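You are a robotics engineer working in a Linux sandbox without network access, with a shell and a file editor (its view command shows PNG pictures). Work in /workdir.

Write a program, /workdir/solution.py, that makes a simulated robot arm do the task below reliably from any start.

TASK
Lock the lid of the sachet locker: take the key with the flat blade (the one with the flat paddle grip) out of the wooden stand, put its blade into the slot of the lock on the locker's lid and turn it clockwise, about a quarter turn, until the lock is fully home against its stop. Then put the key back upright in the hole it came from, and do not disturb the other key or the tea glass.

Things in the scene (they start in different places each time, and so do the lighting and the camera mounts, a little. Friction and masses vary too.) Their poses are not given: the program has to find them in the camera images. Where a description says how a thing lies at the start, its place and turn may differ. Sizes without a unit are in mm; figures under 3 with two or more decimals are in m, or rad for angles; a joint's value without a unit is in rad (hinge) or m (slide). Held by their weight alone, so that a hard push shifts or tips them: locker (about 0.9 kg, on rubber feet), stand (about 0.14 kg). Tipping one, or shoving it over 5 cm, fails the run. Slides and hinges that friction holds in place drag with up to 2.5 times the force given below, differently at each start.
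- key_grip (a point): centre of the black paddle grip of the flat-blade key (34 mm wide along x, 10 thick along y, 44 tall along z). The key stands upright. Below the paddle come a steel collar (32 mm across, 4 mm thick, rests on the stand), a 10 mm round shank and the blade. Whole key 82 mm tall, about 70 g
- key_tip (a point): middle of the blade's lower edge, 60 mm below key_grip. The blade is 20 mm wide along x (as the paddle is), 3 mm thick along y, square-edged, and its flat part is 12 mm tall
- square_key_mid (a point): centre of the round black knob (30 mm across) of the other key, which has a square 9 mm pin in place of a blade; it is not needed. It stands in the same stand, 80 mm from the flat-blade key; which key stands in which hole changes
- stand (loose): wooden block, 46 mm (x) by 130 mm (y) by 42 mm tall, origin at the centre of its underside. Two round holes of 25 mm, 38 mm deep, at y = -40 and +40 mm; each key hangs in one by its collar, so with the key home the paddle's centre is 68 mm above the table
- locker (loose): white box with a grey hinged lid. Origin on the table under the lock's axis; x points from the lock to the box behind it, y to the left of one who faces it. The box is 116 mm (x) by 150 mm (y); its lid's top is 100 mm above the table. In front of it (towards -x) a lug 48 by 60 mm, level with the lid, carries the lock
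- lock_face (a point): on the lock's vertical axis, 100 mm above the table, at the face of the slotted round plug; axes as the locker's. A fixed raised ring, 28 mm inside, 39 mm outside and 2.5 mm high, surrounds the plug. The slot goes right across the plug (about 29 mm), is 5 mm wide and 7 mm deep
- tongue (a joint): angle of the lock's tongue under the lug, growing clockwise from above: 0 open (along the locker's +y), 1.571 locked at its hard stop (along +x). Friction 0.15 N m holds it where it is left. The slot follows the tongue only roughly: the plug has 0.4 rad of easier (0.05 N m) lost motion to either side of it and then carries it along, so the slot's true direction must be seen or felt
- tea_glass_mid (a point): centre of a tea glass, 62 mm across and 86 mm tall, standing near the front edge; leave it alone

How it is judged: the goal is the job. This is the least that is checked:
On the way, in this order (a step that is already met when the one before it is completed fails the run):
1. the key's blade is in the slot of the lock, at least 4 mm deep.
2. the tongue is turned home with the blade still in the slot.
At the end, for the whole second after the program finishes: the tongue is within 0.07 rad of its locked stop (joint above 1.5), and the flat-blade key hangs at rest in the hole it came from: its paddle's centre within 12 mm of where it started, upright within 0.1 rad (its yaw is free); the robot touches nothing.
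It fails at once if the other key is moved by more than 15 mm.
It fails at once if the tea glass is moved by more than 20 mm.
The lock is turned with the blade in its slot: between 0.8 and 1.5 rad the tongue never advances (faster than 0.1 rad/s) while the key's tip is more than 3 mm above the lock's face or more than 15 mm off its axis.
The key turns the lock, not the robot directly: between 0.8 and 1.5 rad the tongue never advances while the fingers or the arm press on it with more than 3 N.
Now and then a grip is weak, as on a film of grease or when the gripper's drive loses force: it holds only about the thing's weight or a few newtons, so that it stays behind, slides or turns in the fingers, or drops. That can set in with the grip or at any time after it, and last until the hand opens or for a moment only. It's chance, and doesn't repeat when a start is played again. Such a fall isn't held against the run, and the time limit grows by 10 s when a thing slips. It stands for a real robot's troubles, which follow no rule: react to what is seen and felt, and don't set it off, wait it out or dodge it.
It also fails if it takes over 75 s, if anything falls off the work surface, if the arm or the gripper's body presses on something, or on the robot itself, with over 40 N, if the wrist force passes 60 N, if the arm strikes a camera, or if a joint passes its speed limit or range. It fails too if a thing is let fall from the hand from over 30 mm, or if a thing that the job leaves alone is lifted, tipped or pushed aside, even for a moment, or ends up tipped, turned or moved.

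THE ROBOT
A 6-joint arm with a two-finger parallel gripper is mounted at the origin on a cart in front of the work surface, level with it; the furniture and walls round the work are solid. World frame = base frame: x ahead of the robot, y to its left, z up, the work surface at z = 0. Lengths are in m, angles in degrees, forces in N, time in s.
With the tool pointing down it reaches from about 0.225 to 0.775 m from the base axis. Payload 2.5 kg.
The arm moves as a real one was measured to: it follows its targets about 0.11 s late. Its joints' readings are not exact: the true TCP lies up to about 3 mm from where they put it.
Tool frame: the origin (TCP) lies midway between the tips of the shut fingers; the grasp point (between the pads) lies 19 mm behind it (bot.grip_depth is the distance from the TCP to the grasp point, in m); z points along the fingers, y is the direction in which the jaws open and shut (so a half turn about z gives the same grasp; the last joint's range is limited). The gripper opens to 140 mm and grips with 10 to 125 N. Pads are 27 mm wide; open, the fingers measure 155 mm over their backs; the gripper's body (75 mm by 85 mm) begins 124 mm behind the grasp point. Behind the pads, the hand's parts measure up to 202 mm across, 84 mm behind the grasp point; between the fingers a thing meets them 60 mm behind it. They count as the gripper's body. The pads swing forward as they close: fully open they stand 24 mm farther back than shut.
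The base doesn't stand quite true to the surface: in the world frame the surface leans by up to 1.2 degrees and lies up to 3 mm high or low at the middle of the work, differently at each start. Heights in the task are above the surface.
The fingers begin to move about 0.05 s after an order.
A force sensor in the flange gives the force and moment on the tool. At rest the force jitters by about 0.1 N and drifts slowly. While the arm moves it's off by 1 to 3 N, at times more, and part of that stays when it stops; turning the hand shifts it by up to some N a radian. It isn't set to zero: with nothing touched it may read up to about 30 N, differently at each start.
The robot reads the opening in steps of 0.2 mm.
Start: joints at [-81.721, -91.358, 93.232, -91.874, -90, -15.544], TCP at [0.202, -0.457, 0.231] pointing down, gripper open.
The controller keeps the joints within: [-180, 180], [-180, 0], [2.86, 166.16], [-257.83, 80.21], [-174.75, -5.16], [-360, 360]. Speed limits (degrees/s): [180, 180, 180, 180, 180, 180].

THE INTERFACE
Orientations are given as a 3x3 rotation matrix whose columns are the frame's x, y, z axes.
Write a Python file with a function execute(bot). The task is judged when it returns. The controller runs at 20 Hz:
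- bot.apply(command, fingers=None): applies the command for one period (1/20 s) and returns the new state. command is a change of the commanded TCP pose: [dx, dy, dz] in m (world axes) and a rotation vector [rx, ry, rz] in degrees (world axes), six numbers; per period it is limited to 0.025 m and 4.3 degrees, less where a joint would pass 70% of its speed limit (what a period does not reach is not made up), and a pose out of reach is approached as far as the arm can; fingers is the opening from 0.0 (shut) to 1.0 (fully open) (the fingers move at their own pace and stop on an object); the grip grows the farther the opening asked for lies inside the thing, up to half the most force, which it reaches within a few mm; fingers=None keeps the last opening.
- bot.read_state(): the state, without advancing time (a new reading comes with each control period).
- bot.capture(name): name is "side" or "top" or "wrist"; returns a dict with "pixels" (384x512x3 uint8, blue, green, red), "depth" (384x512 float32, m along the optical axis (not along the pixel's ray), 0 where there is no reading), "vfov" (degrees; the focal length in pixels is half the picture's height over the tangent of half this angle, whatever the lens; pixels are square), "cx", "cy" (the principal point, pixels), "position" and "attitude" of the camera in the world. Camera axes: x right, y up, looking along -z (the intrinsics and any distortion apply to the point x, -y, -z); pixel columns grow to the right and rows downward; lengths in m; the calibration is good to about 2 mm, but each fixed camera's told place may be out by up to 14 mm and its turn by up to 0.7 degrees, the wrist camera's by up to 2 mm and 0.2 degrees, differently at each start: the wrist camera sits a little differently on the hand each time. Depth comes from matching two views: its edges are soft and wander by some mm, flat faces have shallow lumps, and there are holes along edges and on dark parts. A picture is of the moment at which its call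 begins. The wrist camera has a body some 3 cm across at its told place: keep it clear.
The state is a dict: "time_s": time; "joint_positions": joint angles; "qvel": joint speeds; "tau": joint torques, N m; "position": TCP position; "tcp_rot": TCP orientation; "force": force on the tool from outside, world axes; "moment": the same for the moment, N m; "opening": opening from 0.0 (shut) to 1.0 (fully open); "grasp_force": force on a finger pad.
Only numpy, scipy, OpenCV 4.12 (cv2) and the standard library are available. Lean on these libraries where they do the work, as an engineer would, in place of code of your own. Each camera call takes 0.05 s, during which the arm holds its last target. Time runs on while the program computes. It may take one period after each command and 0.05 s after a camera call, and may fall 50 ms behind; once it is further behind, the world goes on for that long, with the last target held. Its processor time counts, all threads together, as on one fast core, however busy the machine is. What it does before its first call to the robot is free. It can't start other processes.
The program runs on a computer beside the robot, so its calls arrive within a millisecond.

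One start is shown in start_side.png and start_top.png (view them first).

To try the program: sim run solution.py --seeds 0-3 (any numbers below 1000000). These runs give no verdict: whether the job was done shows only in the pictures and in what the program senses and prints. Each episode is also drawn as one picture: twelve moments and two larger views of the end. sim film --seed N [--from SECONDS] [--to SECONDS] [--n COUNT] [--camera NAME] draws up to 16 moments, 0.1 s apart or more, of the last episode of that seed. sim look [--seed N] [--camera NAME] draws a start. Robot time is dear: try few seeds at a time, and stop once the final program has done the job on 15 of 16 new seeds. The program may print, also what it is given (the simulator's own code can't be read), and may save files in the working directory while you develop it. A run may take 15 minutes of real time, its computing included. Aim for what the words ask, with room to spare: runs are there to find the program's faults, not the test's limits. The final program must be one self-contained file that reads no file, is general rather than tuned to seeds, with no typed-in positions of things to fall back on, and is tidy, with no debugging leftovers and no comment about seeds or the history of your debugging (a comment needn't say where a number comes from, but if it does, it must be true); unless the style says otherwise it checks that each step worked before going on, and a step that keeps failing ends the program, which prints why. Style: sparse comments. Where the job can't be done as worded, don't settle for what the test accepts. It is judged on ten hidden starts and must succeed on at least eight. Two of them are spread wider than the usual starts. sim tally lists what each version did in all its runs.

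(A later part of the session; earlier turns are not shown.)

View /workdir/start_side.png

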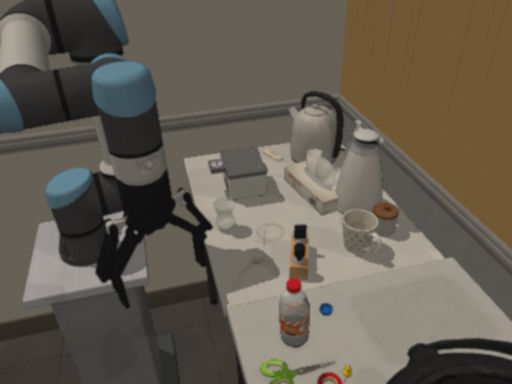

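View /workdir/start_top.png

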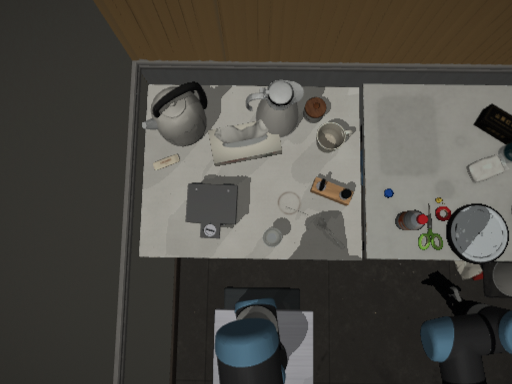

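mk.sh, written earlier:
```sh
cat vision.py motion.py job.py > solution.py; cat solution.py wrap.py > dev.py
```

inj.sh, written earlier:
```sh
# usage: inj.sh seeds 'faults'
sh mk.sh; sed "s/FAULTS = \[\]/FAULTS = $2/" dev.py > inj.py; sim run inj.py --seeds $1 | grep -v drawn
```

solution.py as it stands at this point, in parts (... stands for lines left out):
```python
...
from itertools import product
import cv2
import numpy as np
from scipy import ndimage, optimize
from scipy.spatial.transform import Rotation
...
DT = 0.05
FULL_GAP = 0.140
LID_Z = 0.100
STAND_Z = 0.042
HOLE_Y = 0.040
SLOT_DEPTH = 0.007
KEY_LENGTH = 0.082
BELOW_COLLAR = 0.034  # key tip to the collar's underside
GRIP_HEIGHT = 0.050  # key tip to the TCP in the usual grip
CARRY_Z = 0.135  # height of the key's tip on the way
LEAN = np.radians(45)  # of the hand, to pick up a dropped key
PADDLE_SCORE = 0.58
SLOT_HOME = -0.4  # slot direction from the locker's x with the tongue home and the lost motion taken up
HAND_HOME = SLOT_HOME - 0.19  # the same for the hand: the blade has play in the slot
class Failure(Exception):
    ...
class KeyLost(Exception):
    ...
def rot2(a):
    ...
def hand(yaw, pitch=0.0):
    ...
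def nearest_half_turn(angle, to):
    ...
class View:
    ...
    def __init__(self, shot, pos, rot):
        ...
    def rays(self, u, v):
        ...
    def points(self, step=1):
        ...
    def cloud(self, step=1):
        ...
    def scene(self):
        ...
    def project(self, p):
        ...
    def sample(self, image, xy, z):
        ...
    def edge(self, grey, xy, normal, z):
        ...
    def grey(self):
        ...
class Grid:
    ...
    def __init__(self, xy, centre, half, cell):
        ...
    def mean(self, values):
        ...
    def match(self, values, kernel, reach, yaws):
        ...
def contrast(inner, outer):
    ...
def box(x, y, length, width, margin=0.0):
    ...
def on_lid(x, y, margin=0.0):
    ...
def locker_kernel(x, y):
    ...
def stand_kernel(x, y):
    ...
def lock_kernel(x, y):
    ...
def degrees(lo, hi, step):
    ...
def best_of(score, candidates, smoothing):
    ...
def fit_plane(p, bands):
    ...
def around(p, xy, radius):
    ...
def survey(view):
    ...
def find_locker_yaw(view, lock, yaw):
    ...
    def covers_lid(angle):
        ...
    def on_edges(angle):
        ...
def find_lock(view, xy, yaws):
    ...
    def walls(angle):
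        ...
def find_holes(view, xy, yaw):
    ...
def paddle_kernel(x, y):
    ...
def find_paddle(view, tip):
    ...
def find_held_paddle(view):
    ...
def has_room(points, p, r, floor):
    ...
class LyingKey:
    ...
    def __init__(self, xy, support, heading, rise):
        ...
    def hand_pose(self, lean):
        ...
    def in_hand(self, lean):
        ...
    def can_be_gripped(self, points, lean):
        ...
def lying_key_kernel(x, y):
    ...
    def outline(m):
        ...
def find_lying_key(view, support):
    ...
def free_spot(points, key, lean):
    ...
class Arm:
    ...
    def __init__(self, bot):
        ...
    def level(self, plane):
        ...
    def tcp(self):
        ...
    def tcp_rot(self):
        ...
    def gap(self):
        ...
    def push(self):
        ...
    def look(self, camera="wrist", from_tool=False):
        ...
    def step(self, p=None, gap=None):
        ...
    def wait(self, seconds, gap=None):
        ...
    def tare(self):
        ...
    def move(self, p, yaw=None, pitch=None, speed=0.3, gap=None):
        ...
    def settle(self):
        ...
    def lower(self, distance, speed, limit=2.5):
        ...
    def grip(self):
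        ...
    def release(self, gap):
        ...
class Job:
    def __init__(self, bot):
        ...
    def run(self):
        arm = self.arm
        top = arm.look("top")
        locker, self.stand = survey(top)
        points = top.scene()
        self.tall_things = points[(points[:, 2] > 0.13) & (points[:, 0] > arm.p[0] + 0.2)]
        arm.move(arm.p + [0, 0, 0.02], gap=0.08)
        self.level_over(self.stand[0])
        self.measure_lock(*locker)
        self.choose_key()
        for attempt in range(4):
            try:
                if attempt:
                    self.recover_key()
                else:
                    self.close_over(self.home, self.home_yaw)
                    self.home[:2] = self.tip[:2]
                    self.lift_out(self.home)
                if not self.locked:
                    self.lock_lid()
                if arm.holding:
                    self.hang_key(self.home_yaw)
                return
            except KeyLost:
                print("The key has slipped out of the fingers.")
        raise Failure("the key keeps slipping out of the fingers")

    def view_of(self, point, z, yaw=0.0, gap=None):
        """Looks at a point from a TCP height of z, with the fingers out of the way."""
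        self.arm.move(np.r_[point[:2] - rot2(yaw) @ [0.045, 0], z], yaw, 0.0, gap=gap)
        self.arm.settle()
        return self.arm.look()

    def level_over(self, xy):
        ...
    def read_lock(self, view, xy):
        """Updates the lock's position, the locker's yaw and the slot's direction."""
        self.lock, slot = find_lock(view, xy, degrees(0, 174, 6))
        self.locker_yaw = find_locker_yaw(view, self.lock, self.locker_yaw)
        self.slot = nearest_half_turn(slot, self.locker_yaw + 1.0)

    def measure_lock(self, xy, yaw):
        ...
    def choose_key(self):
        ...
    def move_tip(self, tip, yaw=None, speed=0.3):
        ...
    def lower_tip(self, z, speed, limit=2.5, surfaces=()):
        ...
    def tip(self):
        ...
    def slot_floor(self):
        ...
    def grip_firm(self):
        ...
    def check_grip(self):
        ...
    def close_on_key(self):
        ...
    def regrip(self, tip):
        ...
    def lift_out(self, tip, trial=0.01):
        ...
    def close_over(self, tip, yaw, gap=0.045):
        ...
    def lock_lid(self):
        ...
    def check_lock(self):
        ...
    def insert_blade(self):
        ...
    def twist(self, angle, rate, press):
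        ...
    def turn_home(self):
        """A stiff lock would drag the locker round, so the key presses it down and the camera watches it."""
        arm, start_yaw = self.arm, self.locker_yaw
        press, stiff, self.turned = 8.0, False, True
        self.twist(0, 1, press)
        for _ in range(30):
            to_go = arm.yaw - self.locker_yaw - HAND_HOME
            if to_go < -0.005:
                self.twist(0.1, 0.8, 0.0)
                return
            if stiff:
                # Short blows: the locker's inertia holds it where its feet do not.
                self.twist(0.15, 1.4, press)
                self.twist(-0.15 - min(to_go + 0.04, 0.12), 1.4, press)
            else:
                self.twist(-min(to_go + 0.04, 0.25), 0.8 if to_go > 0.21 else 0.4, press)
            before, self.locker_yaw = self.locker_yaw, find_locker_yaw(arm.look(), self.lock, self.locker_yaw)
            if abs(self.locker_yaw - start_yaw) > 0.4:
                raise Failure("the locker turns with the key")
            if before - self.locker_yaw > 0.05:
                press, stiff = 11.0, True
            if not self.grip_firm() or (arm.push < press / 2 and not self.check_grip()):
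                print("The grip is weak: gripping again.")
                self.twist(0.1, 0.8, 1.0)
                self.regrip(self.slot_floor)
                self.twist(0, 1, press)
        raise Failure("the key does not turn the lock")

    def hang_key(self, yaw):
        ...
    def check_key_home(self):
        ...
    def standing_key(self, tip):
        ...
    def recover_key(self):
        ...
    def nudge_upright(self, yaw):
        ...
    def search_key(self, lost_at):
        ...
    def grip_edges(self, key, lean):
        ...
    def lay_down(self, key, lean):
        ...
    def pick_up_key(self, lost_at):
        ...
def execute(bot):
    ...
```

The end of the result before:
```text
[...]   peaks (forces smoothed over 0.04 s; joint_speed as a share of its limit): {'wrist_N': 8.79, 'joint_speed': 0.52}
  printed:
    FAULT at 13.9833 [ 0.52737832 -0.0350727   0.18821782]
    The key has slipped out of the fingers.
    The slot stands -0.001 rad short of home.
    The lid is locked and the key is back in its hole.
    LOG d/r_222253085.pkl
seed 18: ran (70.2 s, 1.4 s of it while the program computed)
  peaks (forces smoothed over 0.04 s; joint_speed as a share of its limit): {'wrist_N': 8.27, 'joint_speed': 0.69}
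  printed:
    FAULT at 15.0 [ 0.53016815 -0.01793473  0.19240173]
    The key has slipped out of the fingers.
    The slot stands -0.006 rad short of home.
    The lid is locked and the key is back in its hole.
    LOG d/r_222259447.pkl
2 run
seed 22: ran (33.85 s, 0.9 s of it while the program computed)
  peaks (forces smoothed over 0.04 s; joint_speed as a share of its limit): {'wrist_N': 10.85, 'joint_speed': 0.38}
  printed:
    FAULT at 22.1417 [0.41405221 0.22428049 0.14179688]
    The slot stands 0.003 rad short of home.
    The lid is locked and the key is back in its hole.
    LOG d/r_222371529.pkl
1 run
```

```bash
cd /workdir; sim film --seed 17 --from 14 --to 70 --n 16 --camera side; sh inj.sh 22 '[(11.5,12,6)]'; sed 's/press, stiff, self.turned = 8.0/press, stiff, self.turned = 0.01/; s/press, stiff = 11.0, True/press, stiff = 0.01, True; print("stiff", self.locker_yaw-start_yaw)/; s/ or (arm.push < press \/ 2 and not self.check_grip())//; s/^                self.twist(0.1, 0.8, 0.0)/                print("moved", self.locker_yaw-start_yaw); self.twist(0.1, 0.8, 0.0)/' dev.py > inj.py; sim run inj.py --seeds 7; ls -t pics | head -5
```

```text
picture: /workdir/pics/part_1_17.png
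seed 22: ran (36.45 s, 1.1 s of it while the program computed)
  peaks (forces smoothed over 0.04 s; joint_speed as a share of its limit): {'wrist_N': 9.25, 'joint_speed': 0.38}
  printed:
    FAULT at 23.1167 [0.41407059 0.22444518 0.14184365]
    The grip is weak: gripping again.
    The slot stands -0.006 rad short of home.
    The lid is locked and the key is back in its hole.
    LOG d/r_222494371.pkl
1 run
seed 7: ran (38.73 s, 1.18 s of it while the program computed)
  peaks (forces smoothed over 0.04 s; joint_speed as a share of its limit): {'wrist_N': 6.52, 'joint_speed': 0.45}
  printed:
    stiff -0.08726646259971652
    moved -0.23998277214922042
    The slot stands 0.020 rad short of home.
    The lid is locked and the key is back in its hole.
    LOG d/r_222606699.pkl
seed 7 drawn, picture: /workdir/pics/film_44_7.png
1 run
film_44_7.png
film_43_22.png
part_1_17.png
film_42_22.png
film_41_18.png
```

View /workdir/pics/part_1_17.png

```bash
cd /workdir; sh inj.sh 22 '[(12.35,12,6)]'; cat solution.py
```

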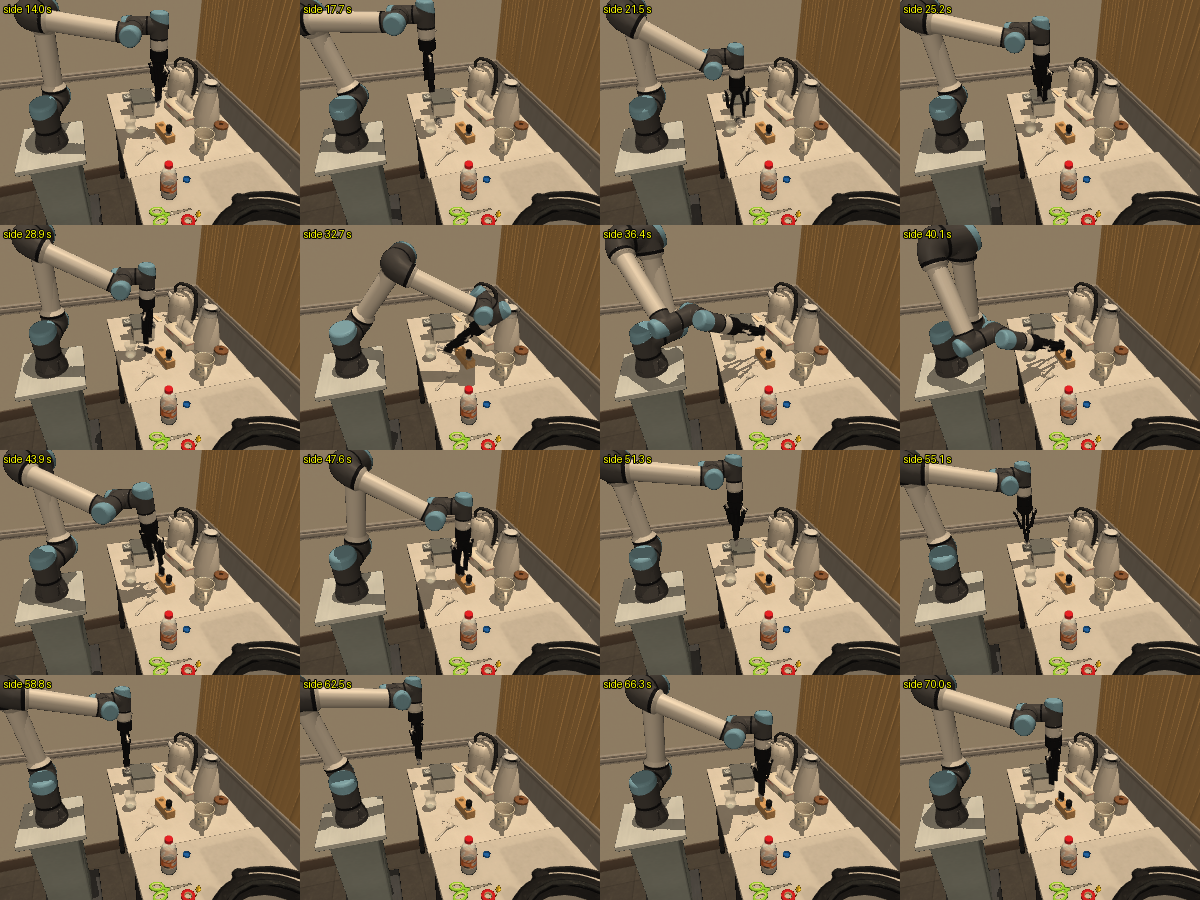

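```text
seed 22: ran (36.26 s, 1.26 s of it while the program computed)
  peaks (forces smoothed over 0.04 s; joint_speed as a share of its limit): {'wrist_N': 9.01, 'joint_speed': 0.38}
  printed:
    FAULT at 24.2 [0.41342369 0.2246438  0.14418088]
    The key has moved in the fingers: 4 mm, -0.01 rad.
    The grip is weak: gripping again.
    The slot stands 0.003 rad short of home.
    The lid is locked and the key is back in its hole.
    LOG d/r_222708552.pkl
1 run
"""Lock the sachet locker with the flat-blade key and hang the key back in its stand."""
from itertools import product

import cv2
import numpy as np
from scipy import ndimage, optimize
from scipy.spatial.transform import Rotation

cv2.setNumThreads(1)

DT = 0.05
FULL_GAP = 0.140
LID_Z = 0.100
STAND_Z = 0.042
HOLE_Y = 0.040
SLOT_DEPTH = 0.007
KEY_LENGTH = 0.082
BELOW_COLLAR = 0.034  # key tip to the collar's underside
GRIP_HEIGHT = 0.050  # key tip to the TCP in the usual grip
CARRY_Z = 0.135  # height of the key's tip on the way
LEAN = np.radians(45)  # of the hand, to pick up a dropped key
PADDLE_SCORE = 0.58
SLOT_HOME = -0.4  # slot direction from the locker's x with the tongue home and the lost motion taken up
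HAND_HOME = SLOT_HOME - 0.19  # the same for the hand: the blade has play in the slot


class Failure(Exception):
    """The job cannot go on."""


class KeyLost(Exception):
    """The key has left the fingers."""


def rot2(a):
    return np.array([[np.cos(a), -np.sin(a)], [np.sin(a), np.cos(a)]])


def hand(yaw, pitch=0.0):
    """Tool pointing down with its x along yaw, then pitched about the jaws' axis."""
    return Rotation.from_euler("ZXY", [yaw, np.pi, pitch]).as_matrix()


def nearest_half_turn(angle, to):
    return to + (angle - to + np.pi / 2) % np.pi - np.pi / 2


class View:
    """A picture with its camera pose."""

    def __init__(self, shot, pos, rot):
        self.bgr, self.depth, self.pos, self.rot = shot["pixels"], shot["depth"], pos, rot
        self.f = self.depth.shape[0] / 2 / np.tan(np.radians(shot["vfov"]) / 2)
        self.cx, self.cy = shot["cx"], shot["cy"]

    def rays(self, u, v):
        return np.stack([(u - self.cx) / self.f, (self.cy - v) / self.f, -np.ones_like(u)], -1) @ self.rot.T

    def points(self, step=1):
        v, u = np.mgrid[:self.depth.shape[0]:step, :self.depth.shape[1]:step]
        return self.pos + self.rays(u, v) * self.depth[::step, ::step, None]

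    def cloud(self, step=1):
        valid = self.depth[::step, ::step] > 0
        return self.points(step)[valid], self.bgr[::step, ::step][valid]

    def scene(self):
        """The points that belong neither to the fingers nor to the depth smear round them."""
        fingers = cv2.dilate(((self.depth > 0) & (self.depth < 0.25)).astype(np.uint8), np.ones((21, 21), np.uint8))
        return self.points(3)[((self.depth > 0) & (fingers == 0))[::3, ::3]]

    def project(self, p):
        q = (p - self.pos) @ self.rot
        return self.cx - self.f * q[..., 0] / q[..., 2], self.cy + self.f * q[..., 1] / q[..., 2]

    def sample(self, image, xy, z):
        u, v = self.project(np.concatenate([xy, np.full(xy.shape[:-1] + (1,), z)], -1))
        return ndimage.map_coordinates(image, [v, u], order=1)

    def edge(self, grey, xy, normal, z):
        """How steadily the picture brightens towards the normal along each row of points: -1 to 1."""
        ahead, behind = (self.sample(grey, xy + side * 0.0005 * normal, z) + 8 for side in (1, -1))
        return np.tanh(np.log(ahead / behind) / 0.3).mean(-1)

    def grey(self):
        return cv2.GaussianBlur(cv2.cvtColor(self.bgr, cv2.COLOR_BGR2GRAY).astype(np.float32), (0, 0), 0.6)


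class Grid:
    """Bins points into square cells round a centre and finds flat shapes among them."""

    def __init__(self, xy, centre, half, cell):
        self.cell, self.n = cell, 2 * round(half / cell) + 1
        self.corner = np.asarray(centre) - self.n // 2 * cell
        ij = np.round((xy - self.corner) / cell).astype(int)
        self.inside = np.all((ij >= 0) & (ij < self.n), 1)
        self.index = ij[self.inside] @ [self.n, 1]

    def mean(self, values):
        sums = [np.bincount(self.index, w, self.n ** 2).reshape(self.n, -1).astype(np.float32)
                for w in (values[self.inside], None)]
        total, count = (cv2.GaussianBlur(s, (5, 5), 0.7) for s in sums)
        return total / (count + 1e-3)

    def match(self, values, kernel, reach, yaws):
        """Best (score, position, yaw) of the weights kernel(x, y)."""
        image = self.mean(values)
        axis = np.arange(-round(reach / self.cell), round(reach / self.cell) + 1) * self.cell
        offsets = np.stack(np.meshgrid(axis, axis, indexing="ij"), -1)
        fits = []
        for yaw in yaws:
            weights = kernel(*np.moveaxis(offsets @ rot2(yaw), -1, 0)).astype(np.float32)
            fit = cv2.filter2D(image, -1, weights, borderType=cv2.BORDER_CONSTANT)
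            at = np.unravel_index(np.argmax(fit), fit.shape)
            fits.append((float(fit[at]), self.corner + self.cell * np.array(at), yaw))
        return max(fits, key=lambda f: f[0])


def contrast(inner, outer):
    rim = outer & ~inner
    return inner / inner.sum() - rim / rim.sum()


def box(x, y, length, width, margin=0.0):
    return (abs(x) < length / 2 + margin) & (abs(y) < width / 2 + margin)


def on_lid(x, y, margin=0.0):
    return box(x - 0.080, y, 0.120, 0.154, margin) | box(x, y, 0.048, 0.060, margin)


def locker_kernel(x, y):
    return contrast(on_lid(x, y), on_lid(x, y, 0.016))


def stand_kernel(x, y):
    return contrast(*(box(x, y, 0.046, 0.130, m) for m in (0, 0.012)))


def lock_kernel(x, y):
    r = np.hypot(x, y)
    ring, slot = abs(r - 0.0168) < 0.002, box(x, y, 0.026, 0.004)
    return ring / ring.sum() - slot / slot.sum()


def degrees(lo, hi, step):
    return np.radians(np.arange(lo, hi + step / 2, step))


def best_of(score, candidates, smoothing):
    return candidates[np.argmax(ndimage.gaussian_filter1d([score(c) for c in candidates], smoothing))]


def fit_plane(p, bands):
    """Coefficients of z = a x + b y + c for the commonest level among the points."""
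    counts, edges = np.histogram(p[:, 2], np.arange(p[:, 2].min(), p[:, 2].max() + 0.008, 0.004))
    plane = np.array([0, 0, edges[np.argmax(np.convolve(counts, np.ones(3), "same"))] + 0.002])
    a = np.c_[p[:, :2], np.ones(len(p))]
    for band in bands:
        near = abs(a @ plane - p[:, 2]) < band
        plane = np.linalg.lstsq(a[near], p[near, 2], rcond=None)[0]
    return plane


def around(p, xy, radius):
    return np.hypot(p[:, 0] - xy[0], p[:, 1] - xy[1]) < radius


def survey(view):
    """Rough (position, yaw) of the locker and of the stand, from the top camera."""
    p, bgr = view.cloud()
    keep = around(p, (0, 0), 0.85) & (p[:, 0] > 0.2) & (p[:, 2] > -0.06) & (p[:, 2] < 0.2)
    p, bgr = p[keep], bgr[keep]
    plane = fit_plane(p[abs(p[:, 1]) < 0.35][::5], (0.015, 0.008, 0.006))
    h = p[:, 2] - p[:, :2] @ plane[:2] - plane[2]
    hue, sat, val = cv2.cvtColor(bgr[None], cv2.COLOR_BGR2HSV)[0].T
    wood = (hue > 6) & (hue < 30) & (sat > 90) & (val > 50)
    grid = Grid(p[:, :2], (0.5, 0), 0.5, 0.006)
    locker = grid.match(abs(h - LID_Z) < 0.014, locker_kernel, 0.19, degrees(-90, 90, 6))
    stand = grid.match(((h > 0.02) & (h < 0.1)) * (0.5 + 0.5 * wood), stand_kernel, 0.09, degrees(-90, 84, 6))
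    if locker[0] < 0.5 or stand[0] < 0.35:
        raise Failure("the top camera does not show both the locker and the stand")
    return locker[1:], stand[1:]


def find_locker_yaw(view, lock, yaw):
    """The locker's yaw, from the directions of the lid's edges: roughly in depth, then in the picture."""
    outline = [(np.linspace((-0.024, -0.027), (-0.024, 0.027), 16), (1, 0))]
    for side in (-1, 1):
        outline += [(np.linspace((0.022, side * 0.035), (0.022, side * 0.070), 16), (1, 0)),
                    (np.linspace((0.030, side * 0.0775), (0.120, side * 0.0775), 16), (0, -side)),
                    (np.linspace((-0.020, side * 0.030), (0.018, side * 0.030), 16), (0, -side))]
    points = np.array([line for line, _ in outline])
    inward = np.array([normal for _, normal in outline])[:, None]
    height = view.points()[..., 2] - lock[2]
    lid = np.where(height > 0.01, 0.0, np.where(height > -0.008, 1.0, -1.0)) * (view.depth > 0)
    grey = view.grey()

    def covers_lid(angle):
        band = np.array([-7, -4, -1.5, 1.5, 4, 7])[:, None, None, None] / 1000
        seen = view.sample(lid, lock[:2] + (points + band * inward) @ rot2(angle).T, lock[2])
        return seen[3:].sum() - seen[:3].sum()

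    def on_edges(angle):
        turn = rot2(angle).T
        lines = lock[:2] + (points + np.linspace(-0.004, 0.004, 27)[:, None, None, None] * inward) @ turn
        return (view.edge(grey, lines, inward @ turn, lock[2]) ** 2).max(0).sum()

    yaw = best_of(covers_lid, yaw + degrees(-20, 20, 1), 1)
    return best_of(on_edges, yaw + degrees(-3, 3, 0.25), 1.5)


def find_lock(view, xy, yaws):
    """Centre of the lock's face and the slot's direction: roughly from depth, then from the picture's edges."""
    p, _ = view.cloud()
    p = p[around(p, xy, 0.07) & (abs(p[:, 2] - LID_Z) < 0.016)]
    if len(p) < 2000:
        raise Failure("the lock is not in view")
    z = np.median(p[:, 2])
    relief = np.clip(p[:, 2] - z, -0.004, 0.002)
    score, xy, yaw = Grid(p[:, :2], xy, 0.06, 0.001).match(relief, lock_kernel, 0.02, yaws)
    if score < 0.002:
        raise Failure("no slot seen in the lock")
    grey = view.grey()
    a = degrees(0, 356, 4)
    outward = np.c_[np.cos(a), np.sin(a)]
    for span in (0.0025, 0.0005):
        axis = np.linspace(-span, span, 11)
        centres = xy + np.stack(np.meshgrid(axis, axis), -1).reshape(-1, 2)
        rim = sum(view.edge(grey, centres[:, None] + r * outward, -outward, z) for r in (0.0187, 0.0192))
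        xy = centres[np.argmax(rim)]
    along = np.linspace(-0.011, 0.011, 23)[:, None]
    across = np.arange(0.001, 0.0035, 0.0001)[:, None, None]

    def walls(angle):
        t, n = rot2(angle).T
        return sum(view.edge(grey, xy + along * t + across * side * n, side * n, z).max() for side in (1, -1))

    return np.r_[xy, z], best_of(walls, yaw + degrees(-8, 8, 0.5), 2)


def find_holes(view, xy, yaw):
    """The mouths of the stand's two holes."""
    p, _ = view.cloud(2)
    p = p[p[:, 2] < 0.11]
    score, xy, yaw = Grid(p[:, :2], xy, 0.12, 0.0015).match(
        p[:, 2] > 0.03, stand_kernel, 0.09, yaw + degrees(-14, 14, 2))
    if score < 0.5:
        raise Failure("the stand is not in view")
    top = np.median(p[around(p, xy, 0.018) & (abs(p[:, 2] - STAND_Z) < 0.01), 2])
    return [np.r_[xy + rot2(yaw) @ [0, y], top] for y in (-HOLE_Y, HOLE_Y)]


def paddle_kernel(x, y):
    return contrast(box(x, y, 0.034, 0.010), box(x, y, 0.034, 0.010, 0.006))


def find_paddle(view, tip):
    """(score, position, yaw) of the paddle of a key standing with its tip near here; a round knob scores low."""
    p, _ = view.cloud()
    p = p[around(p, tip, 0.055) & (p[:, 2] < tip[2] + KEY_LENGTH + 0.012)]
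    high = p[:, 2] > tip[2] + KEY_LENGTH - 0.009
    return Grid(p[:, :2], tip[:2], 0.04, 0.001).match(high, paddle_kernel, 0.026, degrees(-90, 87, 3))


def find_held_paddle(view):
    """In a view in the tool's frame: x of the paddle's corner ahead of the pads, and z of its top face."""
    p, _ = view.cloud()
    top = p[box(p[:, 0] - 0.0105, p[:, 1], 0.006, 0.008) & (p[:, 2] > -0.06) & (p[:, 2] < 0), 2]
    if len(top) < 10:
        return None
    top = np.percentile(top, 70)
    xs = np.arange(0.004, 0.036, 0.0001)
    strip = np.stack(np.meshgrid(xs, np.linspace(-0.002, 0.002, 7), indexing="ij"), -1)
    shade = view.sample(view.grey(), strip, top + 0.044).mean(1)
    dark = np.median(shade[:60])
    start = np.argmax(shade > dark + 25)
    half = (dark + shade[start:start + 12].max()) / 2
    return xs[np.argmax(shade > max(half, dark + 20))], top


def has_room(points, p, r, floor):
    """Whether the hand, a little open, reaches this pose and can come straight down to it."""
    if not 0.28 < np.linalg.norm((p - 0.33 * r[:, 2])[:2]) < 0.75:
        return False
    obstacles = points[points[:, 2] > floor + 0.008]
    for height in np.arange(0, 0.13, 0.015):
        x, y, z = ((obstacles - p - [0, 0, height]) @ r).T
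        hit = (box(x, y, 0.034, 0.084) & (z < 0.003) & (z > -0.07)
               | box(x, y, 0.044, 0.15) & (z < -0.07) & (z > -0.15)
               | box(x, y, 0.11, 0.11) & (z < -0.135) & (z > -0.42)
               | box(x - 0.066, y + 0.025, 0.06, 0.06) & (abs(z + 0.224) < 0.035))
        if hit.sum() > 3:
            return False
    return True


class LyingKey:
    """The key on its side, resting on its collar's rim; heading and rise are those of its blade end."""

    def __init__(self, xy, support, heading, rise):
        self.collar, self.support, self.rise = np.r_[xy, support + 0.016], support, rise
        self.heading, self.axis = heading, np.r_[rot2(heading) @ [np.cos(rise), 0], np.sin(rise)]

    def hand_pose(self, lean):
        """TCP and yaw for a grip on the paddle's edges, the hand leaning back from the blade."""
        xy = self.collar[:2] - (0.022 - 0.008 * np.sin(lean)) * self.axis[:2]
        z = self.support + 0.003 + 0.0135 * abs(np.sin(lean))
        return np.r_[xy, z], self.heading % (2 * np.pi) - np.pi

    def in_hand(self, lean):
        tcp, yaw = self.hand_pose(lean)
        return (self.collar + 0.036 * self.axis - tcp) @ hand(yaw, -lean), lean - self.rise - np.pi / 2

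    def can_be_gripped(self, points, lean):
        tcp, yaw = self.hand_pose(lean)
        return has_room(points, tcp, hand(yaw, -lean), self.support)


def lying_key_kernel(x, y):
    """Seen from above, with the origin at the collar and x towards the blade."""
    def outline(m):
        return box(x + 0.021, y, 0.047, 0.034, m) | box(x - 0.013, y, 0.026, 0.010, m) | box(x - 0.029, y, 0.012, 0.020, m)
    return contrast(outline(0), outline(0.008))


def find_lying_key(view, support):
    """The key, if it lies in view on a surface of this height."""
    p, bgr = view.cloud()
    keep = (p[:, 2] > support - 0.12) & (p[:, 2] < support + 0.1)
    p, shade = p[keep] - [0, 0, support], bgr[keep].mean(1)
    low = (p[:, 2] > 0.005) & (p[:, 2] < 0.036)
    dark = low & (shade < 0.5 * np.percentile(shade, 75))
    score, xy, _ = Grid(p[:, :2], view.pos[:2], 0.3, 0.004).match(
        dark, lambda x, y: contrast(box(x, y, 0.044, 0.034), box(x, y, 0.044, 0.034, 0.008)), 0.04, degrees(0, 165, 15))
    if score < 0.4:
        return None
    _, xy, heading = Grid(p[:, :2], xy, 0.08, 0.002).match(low, lying_key_kernel, 0.06, degrees(0, 350, 10))
    score, xy, heading = Grid(p[:, :2], xy, 0.06, 0.001).match(low, lying_key_kernel, 0.06, heading + degrees(-8, 8, 2))
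    blade = p[around(p, xy + rot2(heading) @ [0.028, 0], 0.004), 2]
    if score < 0.55 or len(blade) < 5:
        return None
    rise = np.arctan2(np.median(blade) - 0.017, 0.028)
< truncated lines 354-532 >
...so gives the camera's sideways error on the hand."""
        arm = self.arm
        self.locker_yaw = yaw
        self.read_lock(self.view_of(xy, 0.17), xy)
        above, seen = self.lock + [0, 0, 0.04], []
        for yaw in (self.slot - np.pi / 2, self.slot):
            arm.move(above, yaw)
            arm.settle()
            self.read_lock(arm.look(), above[:2])
            seen.append((self.lock, arm.r))
        (first, r0), (second, r1) = seen
        arm.mount_error[:2] = np.linalg.solve((r1 - r0)[:2, :2], (first - second)[:2])
        if np.linalg.norm(arm.mount_error) > 0.006:
            raise Failure("two views of the lock disagree")
        self.lock = second + r1 @ arm.mount_error

    def choose_key(self):
        view = self.view_of(self.stand[0], 0.14)
        tips = [hole - [0, 0, BELOW_COLLAR] for hole in find_holes(view, *self.stand)]
        (score, xy, self.home_yaw), tip = max(((find_paddle(view, t), t) for t in tips), key=lambda f: f[0][0])
        if score < PADDLE_SCORE:
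            raise Failure("no flat paddle seen in the stand")
        self.home = np.r_[xy, tip[2]]

    def move_tip(self, tip, yaw=None, speed=0.3):
        """Moves the held key, upright, to have its tip here."""
        yaw = self.arm.yaw if yaw is None else yaw
        self.arm.move(tip - hand(yaw, -self.tilt_in_hand) @ self.tip_in_hand, yaw, -self.tilt_in_hand, speed)

    def lower_tip(self, z, speed, limit=2.5, surfaces=()):
        """Lowers the tip to z or to a touch. A touch away from the known surfaces has to be felt twice."""
        touched = self.arm.lower(self.tip[2] - z, speed, limit)
        if touched and all(abs(self.tip[2] - surface) > 0.0015 for surface in surfaces):
            self.arm.step(self.arm.p + [0, 0, 0.001])
            self.arm.wait(0.15)
            self.arm.tare()
            touched = self.arm.lower(self.tip[2] - z, min(speed, 0.012), limit)
        return touched

    @property
    def tip(self):
        return self.arm.p + self.arm.r @ self.tip_in_hand

    @property
    def slot_floor(self):
        return self.lock - [0, 0, SLOT_DEPTH]

    def grip_firm(self):
        return 0.006 < self.arm.gap < 0.0095 and self.arm.state["grasp_force"] > 40

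    def check_grip(self):
        """Updates the key's pose in the hand. Returns whether the grip is still as it was taken."""
        if self.first_grip is None:
            return False
        corner0, top0 = self.first_grip
        corner, top = find_held_paddle(self.arm.look(from_tool=True)) or (corner0, -0.003)
        moved = abs(corner - corner0) > 0.001 or abs(top - top0) > 0.002
        if moved:
            pivot = top / 2
            self.tilt_in_hand = np.arctan2(corner - corner0, top + 0.044 - pivot)
            along = np.array([np.sin(self.tilt_in_hand), 0, np.cos(self.tilt_in_hand)])
            slide = top - top0 + 0.0105 * along[0]
            self.tip_in_hand = np.array([corner0 - 0.017, 0, pivot]) + (GRIP_HEIGHT + slide - pivot) * along
            print(f"The key has moved in the fingers: {slide * 1000:.0f} mm, {self.tilt_in_hand:.2f} rad.")
        return not moved and self.grip_firm()

    def close_on_key(self):
        self.arm.grip()
        self.first_grip = find_held_paddle(self.arm.look(from_tool=True))
        if not self.arm.holding or self.first_grip is None:
            raise KeyLost
        self.tip_in_hand, self.tilt_in_hand = np.array([self.first_grip[0] - 0.017, 0, GRIP_HEIGHT]), 0.0

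    def regrip(self, tip):
        """Takes a new grip while the key stands with its tip here, the fingers staying close round it."""
        self.arm.release(0.014)
        self.arm.move(tip + [0, 0, GRIP_HEIGHT], pitch=0.0, speed=0.06)
        self.arm.wait(0.2)
        self.close_on_key()

    def lift_out(self, tip, trial=0.01):
        """Lifts the key, first by a trial distance from which it can be set down and gripped anew."""
        for _ in range(4):
            if self.grip_firm():
                self.move_tip(np.r_[self.tip[:2], tip[2] + trial], speed=0.05)
                self.arm.wait(0.15)
                if self.check_grip():
                    self.move_tip(np.r_[self.tip[:2], CARRY_Z], speed=0.2)
                    return
                self.arm.tare()
                self.arm.lower(self.tip[2] - tip[2], 0.01)
            print("The grip is weak: gripping again.")
            self.regrip(tip)
        raise Failure("no firm grip on the key")

    def close_over(self, tip, yaw, gap=0.045):
        """Grips the paddle of the key that stands with its tip here."""
        arm = self.arm
        arm.move(tip + [0, 0, KEY_LENGTH + 0.02], yaw, 0.0, gap=gap)
        arm.settle()
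        arm.tare()
        if arm.lower(KEY_LENGTH + 0.02 - GRIP_HEIGHT, 0.06, limit=6):
            raise Failure("the fingers meet something on the way down to the key")
        arm.wait(0.2)
        self.close_on_key()

    def lock_lid(self):
        for _ in range(3):
            self.insert_blade()
            self.turn_home()
            self.lift_out(self.slot_floor, 0.004)
            self.check_lock()
            if self.locked:
                return
        raise Failure("the lock does not come home")

    def check_lock(self):
        view = self.view_of(self.lock, max(self.arm.p[2], CARRY_Z + GRIP_HEIGHT), self.arm.yaw)
        self.read_lock(view, self.lock[:2])
        short = self.slot - self.locker_yaw - SLOT_HOME
        print(f"The slot stands {short:.3f} rad short of home.")
        self.locked = short < 0.03

    def insert_blade(self):
        arm = self.arm
        self.move_tip(np.r_[self.lock[:2], CARRY_Z], self.slot)
        for miss in np.array([(0, 0), (0, 1.3), (0, -1.3), (0, 0), (4, 0), (-4, 0), (0, 2.6), (0, -2.6)]) / 1000:
            arm.wait(0.15)
            intact = self.check_grip()
            clear = 0.004 if intact else 0.008
            self.move_tip(self.lock + np.r_[rot2(self.slot) @ miss, clear], speed=0.1)
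            arm.settle()
            arm.tare()
            self.lower_tip(self.slot_floor[2] - 0.004, 0.006, surfaces=(self.lock[2], self.slot_floor[2]))
            arm.wait(0.1)
            intact = self.check_grip()
            if self.tip[2] < self.lock[2] - 0.0045:
                if not intact:
                    self.regrip(self.slot_floor)
                return
            print("The blade missed the slot.")
            self.move_tip(np.r_[self.tip[:2], self.lock[2] + 0.008], speed=0.1)
        raise Failure("the blade does not go into the slot")

    def twist(self, angle, rate, press):
        """Turns the key about its tip while pressing it on the slot's floor; angle 0 only builds the force."""
        arm, tip = self.arm, self.tip
        floor = self.slot_floor[2]
        n = int(np.ceil(abs(angle) / rate / DT))
        for change in [angle / max(n, 1)] * n + [0.0] * (2 if n else 8):
            arm.yaw += change
            tip[2] = np.clip(tip[2] + np.clip(3e-5 * (arm.push - press), -2e-4, 2e-4), floor - 0.003, floor + 0.002)
            arm.step(tip - hand(arm.yaw, arm.pitch) @ self.tip_in_hand)

    def turn_home(self):
        """A stiff lock would drag the locker round, so the key presses it down and the camera watches it."""
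        arm, start_yaw = self.arm, self.locker_yaw
        press, stiff, self.turned = 8.0, False, True
        self.twist(0, 1, press)
        for _ in range(30):
            to_go = arm.yaw - self.locker_yaw - HAND_HOME
            if to_go < -0.005:
                self.twist(0.1, 0.8, 0.0)
                return
            if stiff:
                # Short blows: the locker's inertia holds it where its feet do not.
                self.twist(0.15, 1.4, press)
                self.twist(-0.15 - min(to_go + 0.04, 0.12), 1.4, press)
            else:
                self.twist(-min(to_go + 0.04, 0.25), 0.8 if to_go > 0.21 else 0.4, press)
            before, self.locker_yaw = self.locker_yaw, find_locker_yaw(arm.look(), self.lock, self.locker_yaw)
            if abs(self.locker_yaw - start_yaw) > 0.4:
                raise Failure("the locker turns with the key")
            if before - self.locker_yaw > 0.05:
                press, stiff = 11.0, True
            if not self.grip_firm() or (arm.push < press / 2 and not self.check_grip()):
                print("The grip is weak: gripping again.")
                self.twist(0.1, 0.8, 1.0)
                self.regrip(self.slot_floor)
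                self.twist(0, 1, press)
        raise Failure("the key does not turn the lock")

    def hang_key(self, yaw):
        """Lowers the key into its hole, lets go, and returns the position and yaw it is then seen in."""
        arm, mouth = self.arm, self.home + [0, 0, BELOW_COLLAR]
        self.move_tip(np.r_[self.home[:2], CARRY_Z], yaw)
        blade = rot2(yaw)[:, 1 if self.first_grip is None else 0]
        for miss in (0, 0.003, -0.003, 0, 0.006, -0.006):
            arm.wait(0.15)
            clear = 0.003 if self.check_grip() else 0.006
            self.move_tip(mouth + np.r_[miss * blade, clear], speed=0.15)
            arm.settle()
            arm.tare()
            if not (self.lower_tip(mouth[2] - clear, 0.007, surfaces=(mouth[2],))
                    or self.lower_tip(self.home[2] + clear, 0.03, limit=4)):
                self.lower_tip(self.home[2] - clear, 0.007, surfaces=(self.home[2],))
            self.check_grip()
            if self.tip[2] < self.home[2] + 0.008:
                break
            print("The blade missed the hole.")
            self.move_tip(np.r_[self.tip[:2], mouth[2] + 0.01], speed=0.1)
        else:
            raise Failure("the key does not go into its hole")
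        arm.release(arm.gap + 0.025)
        arm.move(np.r_[arm.p[:2], 0.13], speed=0.2)
        return self.check_key_home()

    def check_key_home(self):
        seen = self.standing_key(self.home)
        if seen is None or np.linalg.norm(seen[0] - self.home[:2]) > 0.008:
            raise KeyLost
        return seen

    def standing_key(self, tip):
        view = self.view_of(tip, tip[2] + 0.125, np.clip(self.arm.yaw, -0.7, 0.7))
        score, xy, yaw = find_paddle(view, tip)
        return (xy, yaw) if score > PADDLE_SCORE else None

    def recover_key(self):
        """Finds the lost key. Ends with it in the hand, or in its hole if the lid is locked already."""
        arm, lost_at = self.arm, self.arm.tcp
        arm.release(0.06)
        arm.move(np.r_[arm.p[:2], 0.22])
        near_lock, near_home = (np.linalg.norm((lost_at - p)[:2]) < 0.08 for p in (self.lock, self.home))
        in_slot = self.standing_key(self.slot_floor) if near_lock else None
        if in_slot:
            # The key may lean across the slot: the closing jaws stand it up.
            xy, yaw = in_slot
            along = rot2(yaw)[:, 0]
            tip = self.slot_floor + np.r_[along * np.clip((xy - self.lock[:2]) @ along, -0.004, 0.004), 0]
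            self.close_over(tip, nearest_half_turn(yaw, self.locker_yaw + 0.6), gap=0.07)
            self.lift_out(self.slot_floor, 0.004)
        else:
            xy, yaw = (near_home and self.standing_key(self.home)) or self.hang_key(self.pick_up_key(lost_at))
            if np.linalg.norm(xy - self.home[:2]) > 0.008:
                xy, yaw = self.nudge_upright(yaw)
            if self.locked:
                return
            self.home_yaw = yaw
            self.close_over(np.r_[xy, self.home[2]], yaw)
            self.lift_out(self.home)
        if self.turned:
            self.check_lock()

    def nudge_upright(self, yaw):
        """A key that leans in the hole's mouth drops home when the jaws close loosely round it."""
        arm = self.arm
        arm.move(self.home + [0, 0, 0.135], yaw, gap=0.095)
        arm.settle()
        arm.tare()
        if not arm.lower(0.06, 0.05, limit=4):
            for gap in np.arange(0.095, 0.015, -0.003):
                arm.step(gap=gap)
            arm.wait(0.3)
        arm.move(self.home + [0, 0, 0.135], speed=0.15, gap=0.06)
        return self.check_key_home()

    def search_key(self, lost_at):
        self.arm.wait(DT, gap=0.12)
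        midway = (self.lock + self.home) / 2
        for place in (lost_at, midway + [-0.08, 0, 0], midway + [0.08, 0, 0]):
            view = self.view_of(place, 0.25)
            for support in (0.0, self.lock[2]):
                found = find_lying_key(view, support)
                if found:
                    return find_lying_key(self.view_of(found.collar, 0.22), support) or found
        raise Failure("the dropped key is nowhere to be seen")

    def grip_edges(self, key, lean):
        arm = self.arm
        tcp, yaw = key.hand_pose(lean)
        arm.move(np.r_[tcp[:2], max(0.15, tcp[2] + 0.08)], yaw, -lean, gap=0.055)
        arm.move(tcp + [0, 0, 0.025], speed=0.2)
        arm.settle()
        arm.tare()
        arm.lower(0.025, 0.025, limit=5)
        arm.wait(0.15)
        arm.grip()
        if not 0.028 < arm.gap < 0.037:
            raise KeyLost
        self.first_grip = None
        self.tip_in_hand, self.tilt_in_hand = key.in_hand(lean)
        arm.move(np.r_[tcp[:2], max(0.15, tcp[2] + 0.05)], speed=0.2)

    def lay_down(self, key, lean):
        arm = self.arm
        tcp, yaw = key.hand_pose(lean)
        arm.move(np.r_[tcp[:2], arm.p[2]], yaw)
        arm.move(tcp + [0, 0, 0.004], speed=0.2)
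        arm.settle()
        arm.tare()
        arm.lower(0.005, 0.008)
        arm.release(0.055)
        arm.move(np.r_[tcp[:2], 0.12])

    def pick_up_key(self, lost_at):
        """Takes the lying key by the paddle's edges. The hand leans one way for that, and the other way to
        bring the key upright. Returns a yaw at which it has room to do so at the stand."""
        key = self.search_key(lost_at)
        points = np.vstack([self.arm.look().scene(), self.view_of(self.home, 0.25).scene(), self.tall_things])
        points[around(points, key.collar, 0.055) & (abs(points[:, 2] - key.collar[2]) < 0.02), 2] = key.support
        tip, tilt = key.in_hand(LEAN)
        yaws = [yaw for yaw in np.radians([60, 90, 30, 120, -60, -90])
                if has_room(points, self.home - hand(yaw, -tilt) @ tip, hand(yaw, -tilt), STAND_Z)]
        if not yaws:
            raise Failure("there is no room at the stand to put the dropped key back")
        if not key.can_be_gripped(points, LEAN):
            leans = [lean for lean in np.radians([0, -15, 15, -30]) if key.can_be_gripped(points, lean)]
            spot = leans and free_spot(points, key, leans[0])
            if not spot:
                raise Failure("there is no room for the hand to pick up the dropped key")
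            self.grip_edges(key, leans[0])
            self.lay_down(spot, leans[0])
            key = spot
        self.grip_edges(key, LEAN)
        return yaws[0]


def execute(bot):
    try:
        Job(bot).run()
        print("The lid is locked and the key is back in its hole.")
    except Failure as reason:
        print("Stopped:", reason)
```

```bash
cd /workdir; cat > t10.py <<'E'
import pickle,glob
import solution as S
from solution import *
sc=[]
m=Grid.match
def mm(self,*a):
    r=m(self,*a);sc.append(round(r[0],4 if r[0]<.05 else 2));return r
Grid.match=mm
V=lambda c:View(c,c['position'],c['attitude'])
seen=set()
for f in sorted(glob.glob('d/r_*')):
    log,sh=pickle.load(open(f,'rb'));k=tuple(sh[0][2]['position'].round(4))
    if k in seen:continue
    seen.add(k);sc.clear()
    L,St=survey(V(sh[0][2]))
    c,_=find_lock(V(sh[2][2]),L[0],degrees(0,174,6))
    w=[s for s in sh[4:8] if s[1]['position'][1]<.1 and s[1]['opening']>.5][0]
    for h in find_holes(V(w[2]),*St):find_paddle(V(w[2]),h-[0,0,.034])
    print(sc,(c[:2]-L[0]).round(3),np.round([L[1],St[1]],2))
E
python3 t10.py
```

```text
[0.8, 0.56, 0.005, 0.86, 0.81, 0.46] [-0.018 -0.006] [-0.21 -0.31]
[0.82, 0.57, 0.0048, 0.9, 0.8, 0.49] [-0.002  0.007] [0.  0.1]
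[0.83, 0.58, 0.0053, 0.9, 0.84, 0.47] [-0.005  0.   ] [-0.1  -0.21]
[0.82, 0.55, 0.0054, 0.86, 0.46, 0.83] [ 0.003 -0.004] [-0.21  0.1 ]
[0.8, 0.52, 0.0052, 0.83, 0.77, 0.47] [-0.003  0.005] [0.   0.31]
[0.78, 0.56, 0.0049, 0.86, 0.46, 0.76] [-0.007  0.   ] [-0.1  -0.31]
[0.8, 0.57, 0.0053, 0.87, 0.47, 0.78] [-0.004 -0.007] [-0.21  0.31]
[0.81, 0.52, 0.0054, 0.85, 0.79, 0.46] [-0.02  -0.015] [0.1  0.21]
[0.77, 0.47, 0.0051, 0.86, 0.78, 0.49] [-0.006  0.002] [ 0.1  -0.52]
[0.81, 0.6, 0.0049, 0.89, 0.46, 0.81] [0.013 0.001] [-0.21  0.1 ]
[0.8, 0.53, 0.0049, 0.85, 0.47, 0.78] [-0.004 -0.018] [-0.21  0.1 ]
[0.83, 0.54, 0.0051, 0.85, 0.46, 0.82] [ 0.001 -0.01 ] [ 0.21 -0.1 ]
[0.79, 0.55, 0.0052, 0.84, 0.5, 0.82] [-0.018 -0.012] [-0.1  -0.21]
[0.81, 0.45, 0.0051, 0.89, 0.46, 0.8] [-0.007 -0.001] [-0.21 -0.63]
[0.77, 0.51, 0.005, 0.87, 0.45, 0.77] [ 0.006 -0.014] [-0.1   0.21]
[0.8, 0.61, 0.0052, 0.83, 0.48, 0.78] [-0.     0.006] [-0.1   0.63]
[0.8, 0.49, 0.0047, 0.8, 0.47, 0.8] [-0.015 -0.01 ] [-0.21  0.42]
[0.78, 0.58, 0.0047, 0.85, 0.45, 0.8] [-0.018 -0.015] [-0.21  0.21]
[0.78, 0.55, 0.0048, 0.82, 0.76, 0.48] [0.004 0.013] [0.   0.42]
[0.8, 0.57, 0.0054, 0.84, 0.78, 0.48] [-0.019 -0.008] [-0.21 -0.73]
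[0.79, 0.44, 0.0052, 0.88, 0.49, 0.78] [-0.003  0.008] [0.1  0.21]
```

```bash
cd /workdir; cat > t11.py <<'E'
import pickle,glob
from solution import *
V=lambda c:View(c,c['position'],c['attitude'])
seen=set()
for f in sorted(glob.glob('d/r_*')):
    log,sh=pickle.load(open(f,'rb'));k=tuple(sh[0][2]['position'].round(4))
    if k in seen:continue
    seen.add(k);v=V(sh[0][2]);L,St=survey(v)
    p,bgr=v.cloud();keep=around(p,(0,0),.85)&(p[:,0]>.2)&(p[:,2]>-.06)&(p[:,2]<.2);p,bgr=p[keep],bgr[keep]
    pl=fit_plane(p[abs(p[:,1])<.35][::5],(.015,.008,.006));h=p[:,2]-p[:,:2]@pl[:2]-pl[2]
    hue,sat,val=cv2.cvtColor(bgr[None],cv2.COLOR_BGR2HSV)[0].T
    mid=around(p,St[0],.015);o=[np.median(a[mid]) for a in(hue,sat,val)]+[np.median(sat[abs(h)<.005])]
    g=Grid(p[:,:2],(.5,0),.5,.006);far=~around(p,St[0],.085)
    w1=(hue>6)&(hue<30)&(sat>90)&(val>50)
    b=bgr.astype(float)/np.median(bgr[abs(h)<.005],0);w2=b[:,2]>1.35*b[:,0]+.03
    for w in(w1,w2):
        x=((h>.02)&(h<.1))*(.5+.5*w)
        o+=['|']+[round(g.match(y,stand_kernel,.09,degrees(-90,84,12))[0],2) for y in(x,x*far)]
    print(*o)
E
python3 t11.py
```

```text
16.0 123.0 178.5 22.0 | 0.56 0.33 | 0.56 0.41
16.0 114.0 167.0 13.0 | 0.57 0.37 | 0.57 0.38
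23.0 102.0 160.0 15.0 | 0.55 0.39 | 0.56 0.39
23.0 99.0 165.0 20.0 | 0.55 0.42 | 0.6 0.42
16.0 102.0 145.0 15.0 | 0.52 0.4 | 0.56 0.4
18.0 118.5 147.0 13.0 | 0.56 0.41 | 0.58 0.42
16.0 121.0 165.0 25.0 | 0.57 0.4 | 0.57 0.39
16.0 124.0 166.0 11.0 | 0.52 0.42 | 0.52 0.43
29.0 89.0 166.0 17.0 | 0.47 0.41 | 0.56 0.41
15.0 123.0 166.0 17.0 | 0.6 0.36 | 0.6 0.35
16.0 118.0 149.0 10.0 | 0.53 0.39 | 0.54 0.39
16.0 123.0 151.0 23.0 | 0.54 0.41 | 0.54 0.41
17.0 114.0 142.0 13.0 | 0.54 0.4 | 0.55 0.4
21.0 91.5 164.0 17.0 | 0.44 0.38 | 0.54 0.39
16.0 124.0 148.0 34.0 | 0.51 0.37 | 0.5 0.36
20.0 113.5 167.0 13.0 | 0.61 0.41 | 0.63 0.4
18.0 121.0 136.0 25.0 | 0.49 0.38 | 0.49 0.39
15.0 118.0 153.0 19.0 | 0.56 0.41 | 0.56 0.42
16.0 106.0 110.0 19.0 | 0.52 0.37 | 0.52 0.4
15.0 114.0 150.0 11.0 | 0.57 0.44 | 0.58 0.44
27.0 86.0 171.0 11.0 | 0.43 0.39 | 0.58 0.39
```

```bash
cd /workdir; python3 - <<'E'
s=open('vision.py').read()
s=s.replace("from scipy import ndimage, optimize","from scipy import ndimage")
s=s.replace('''    hue, sat, val = cv2.cvtColor(bgr[None], cv2.COLOR_BGR2HSV)[0].T
    wood = (hue > 6) & (hue < 30) & (sat > 90) & (val > 50)
''','''    blue, green, red = (bgr / np.median(bgr[abs(h) < 0.005], 0)).T
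    wood = (red > 1.3 * blue + 0.03) & (green > 0.62 * red)
''').replace("(0.5 + 0.5 * wood)","(0.25 + 0.75 * wood)").replace("stand[0] < 0.35","stand[0] < 0.3")
s=s.replace('''        return box(x + 0.021, y, 0.047, 0.034, m) | box(x - 0.013, y, 0.026, 0.010, m) | box(x - 0.029, y, 0.012, 0.020, m)
''','''        return (box(x + 0.021, y, 0.047, 0.034, m) | box(x - 0.013, y, 0.026, 0.010, m)
                | box(x - 0.029, y, 0.012, 0.020, m))
''')
s=s.replace('''    score, xy, _ = Grid(p[:, :2], view.pos[:2], 0.3, 0.004).match(
        dark, lambda x, y: contrast(box(x, y, 0.044, 0.034), box(x, y, 0.044, 0.034, 0.008)), 0.04, degrees(0, 165, 15))
''','''    score, xy, _ = Grid(p[:, :2], view.pos[:2], 0.3, 0.004).match(dark, lying_paddle_kernel, 0.04, degrees(0, 165, 15))
''').replace('''def lying_key_kernel''','''def lying_paddle_kernel(x, y):
    return contrast(box(x, y, 0.044, 0.034), box(x, y, 0.044, 0.034, 0.008))


def lying_key_kernel''')
s=s.replace("contrast(*(box(x, y, 0.046, 0.130, m) for m in (0, 0.012)))","contrast(box(x, y, 0.046, 0.130), box(x, y, 0.046, 0.130, 0.012))")
s=s.replace("def find_lock(view, xy, yaws):","def find_lock(view, xy):").replace("lock_kernel, 0.02, yaws)","lock_kernel, 0.02, degrees(0, 174, 6))")
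s=s.replace('''def rot2(a):''','''def with_retries(step, *args):
    for _ in range(2):
        try:
            return step(*args)
        except Failure as reason:
            print(f"Trying again: {reason}.")
    return step(*args)


def rot2(a):''')
open('vision.py','w').write(s)

s=open('job.py').read()
s=s.replace("find_lock(view, xy, degrees(0, 174, 6))","find_lock(view, xy)")
s=s.replace('''        top = arm.look("top")
        locker, self.stand = survey(top)
        points = top.scene()
        self.tall_things = points[(points[:, 2] > 0.13) & (points[:, 0] > arm.p[0] + 0.2)]
''','''        locker, self.stand = with_retries(self.look_from_top)
''').replace('''        self.measure_lock(*locker)
        self.choose_key()
''','''        with_retries(self.measure_lock, *locker)
        with_retries(self.choose_key)
''').replace('''    def view_of(''','''    def look_from_top(self):
        view = self.arm.look("top")
        points = view.scene()
        self.tall_things = points[(points[:, 2] > 0.13) & (points[:, 0] > self.arm.p[0] + 0.2)]
        return survey(view)

    def view_of(''')
s=s.replace("        self.locker_yaw = yaw\n","        self.locker_yaw, arm.mount_error = yaw, np.zeros(3)\n")
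s=s.replace("            self.check_lock()","            with_retries(self.check_lock)")
a=s.index("        if moved:");b=s.index("        return not moved")
s=s[:a]+'''        if moved:
            # The key is taken to slide along the fingers and to swing about the middle of the pinched area.
            pivot = top / 2
            self.tilt_in_hand = np.arctan2(corner - corner0, top + 0.044 - pivot)
            along = np.array([np.sin(self.tilt_in_hand), 0, np.cos(self.tilt_in_hand)])
            slide = top - top0 + 0.0105 * along[0]
            self.tip_in_hand = np.array([corner0 - 0.017, 0, pivot]) + (GRIP_HEIGHT + slide - pivot) * along
            print(f"The key has moved in the fingers: {slide * 1000:.0f} mm, {self.tilt_in_hand:.2f} rad.")
        else:
            self.assume_first_grip()
'''+s[b:]
s=s.replace('''        self.tip_in_hand, self.tilt_in_hand = np.array([self.first_grip[0] - 0.017, 0, GRIP_HEIGHT]), 0.0
''','''        self.assume_first_grip()
''').replace('''    def check_grip(''','''    def assume_first_grip(self):
        self.tip_in_hand, self.tilt_in_hand = np.array([self.first_grip[0] - 0.017, 0, GRIP_HEIGHT]), 0.0

    def check_grip(''')
s=s.replace('''        press, stiff, self.turned = 8.0, False, True
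''','''        press, stiff, at_stop = 8.0, False, 0
        self.turned = True
''').replace('''            if to_go < -0.005:
''','''            at_stop = at_stop + 1 if to_go < 0.03 else 0
            if to_go < -0.005 or at_stop > 2:
''')
s=s.replace('''            xy, yaw = (near_home and self.standing_key(self.home)) or self.hang_key(self.pick_up_key(lost_at))
''','''            in_hole = self.standing_key(self.home) if near_home else None
            xy, yaw = in_hole or self.hang_key(self.pick_up_key(lost_at))
''')
s=s.replace('''            if not spot:''','''            if spot is None:''').replace("spot = leans and free_spot(points, key, leans[0])","spot = free_spot(points, key, leans[0]) if leans else None")
s=s.replace('print(f"The slot stands {short:.3f} rad short of home.")','print(f"The slot is {short:+.3f} rad from its locked direction.")')
open('job.py','w').write(s)
s=open('t11.py').read()
a=s.index("    w1=");b=s.index("        o+=")
s=s[:a]+'''    blue, green, red = (bgr / np.median(bgr[abs(h) < 0.005], 0)).T
    for w in [(red > 1.3 * blue + 0.03) & (green > 0.62 * red)]:
        x=((h>.02)&(h<.1))*(.25+.75*w)
'''+s[b:]
open('t11.py','w').write(s)
E
sh mk.sh; python3 t11.py | cut -d'|' -f2 | tr '\n' ';'; echo; awk 'length>120' solution.py; sh inj.sh 22 '[(12.72,12,6)]'
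```

```text
 0.51 0.37; 0.51 0.33; 0.51 0.14; 0.55 0.28; 0.51 0.39; 0.53 0.31; 0.53 0.37; 0.47 0.32; 0.52 0.13; 0.55 0.33; 0.49 0.33; 0.48 0.36; 0.5 0.42; 0.49 0.35; 0.46 0.35; 0.58 0.3; 0.47 0.34; 0.5 0.38; 0.47 0.35; 0.52 0.41; 0.53 0.18;
seed 22: stopped at 27.92 s: the arm or the gripper's body pressed on something with over 40 N (gripper body on wall_x0_c0) (27.92 s, 0.76 s of it while the program computed)
  peaks (forces smoothed over 0.04 s; joint_speed as a share of its limit): {'wrist_N': 47.04, 'joint_speed': 0.38}
  printed:
    FAULT at 24.1833 [0.41439248 0.22420333 0.14639031]
    The key has slipped out of the fingers.
    LOG d/r_222982504.pkl
1 run
```

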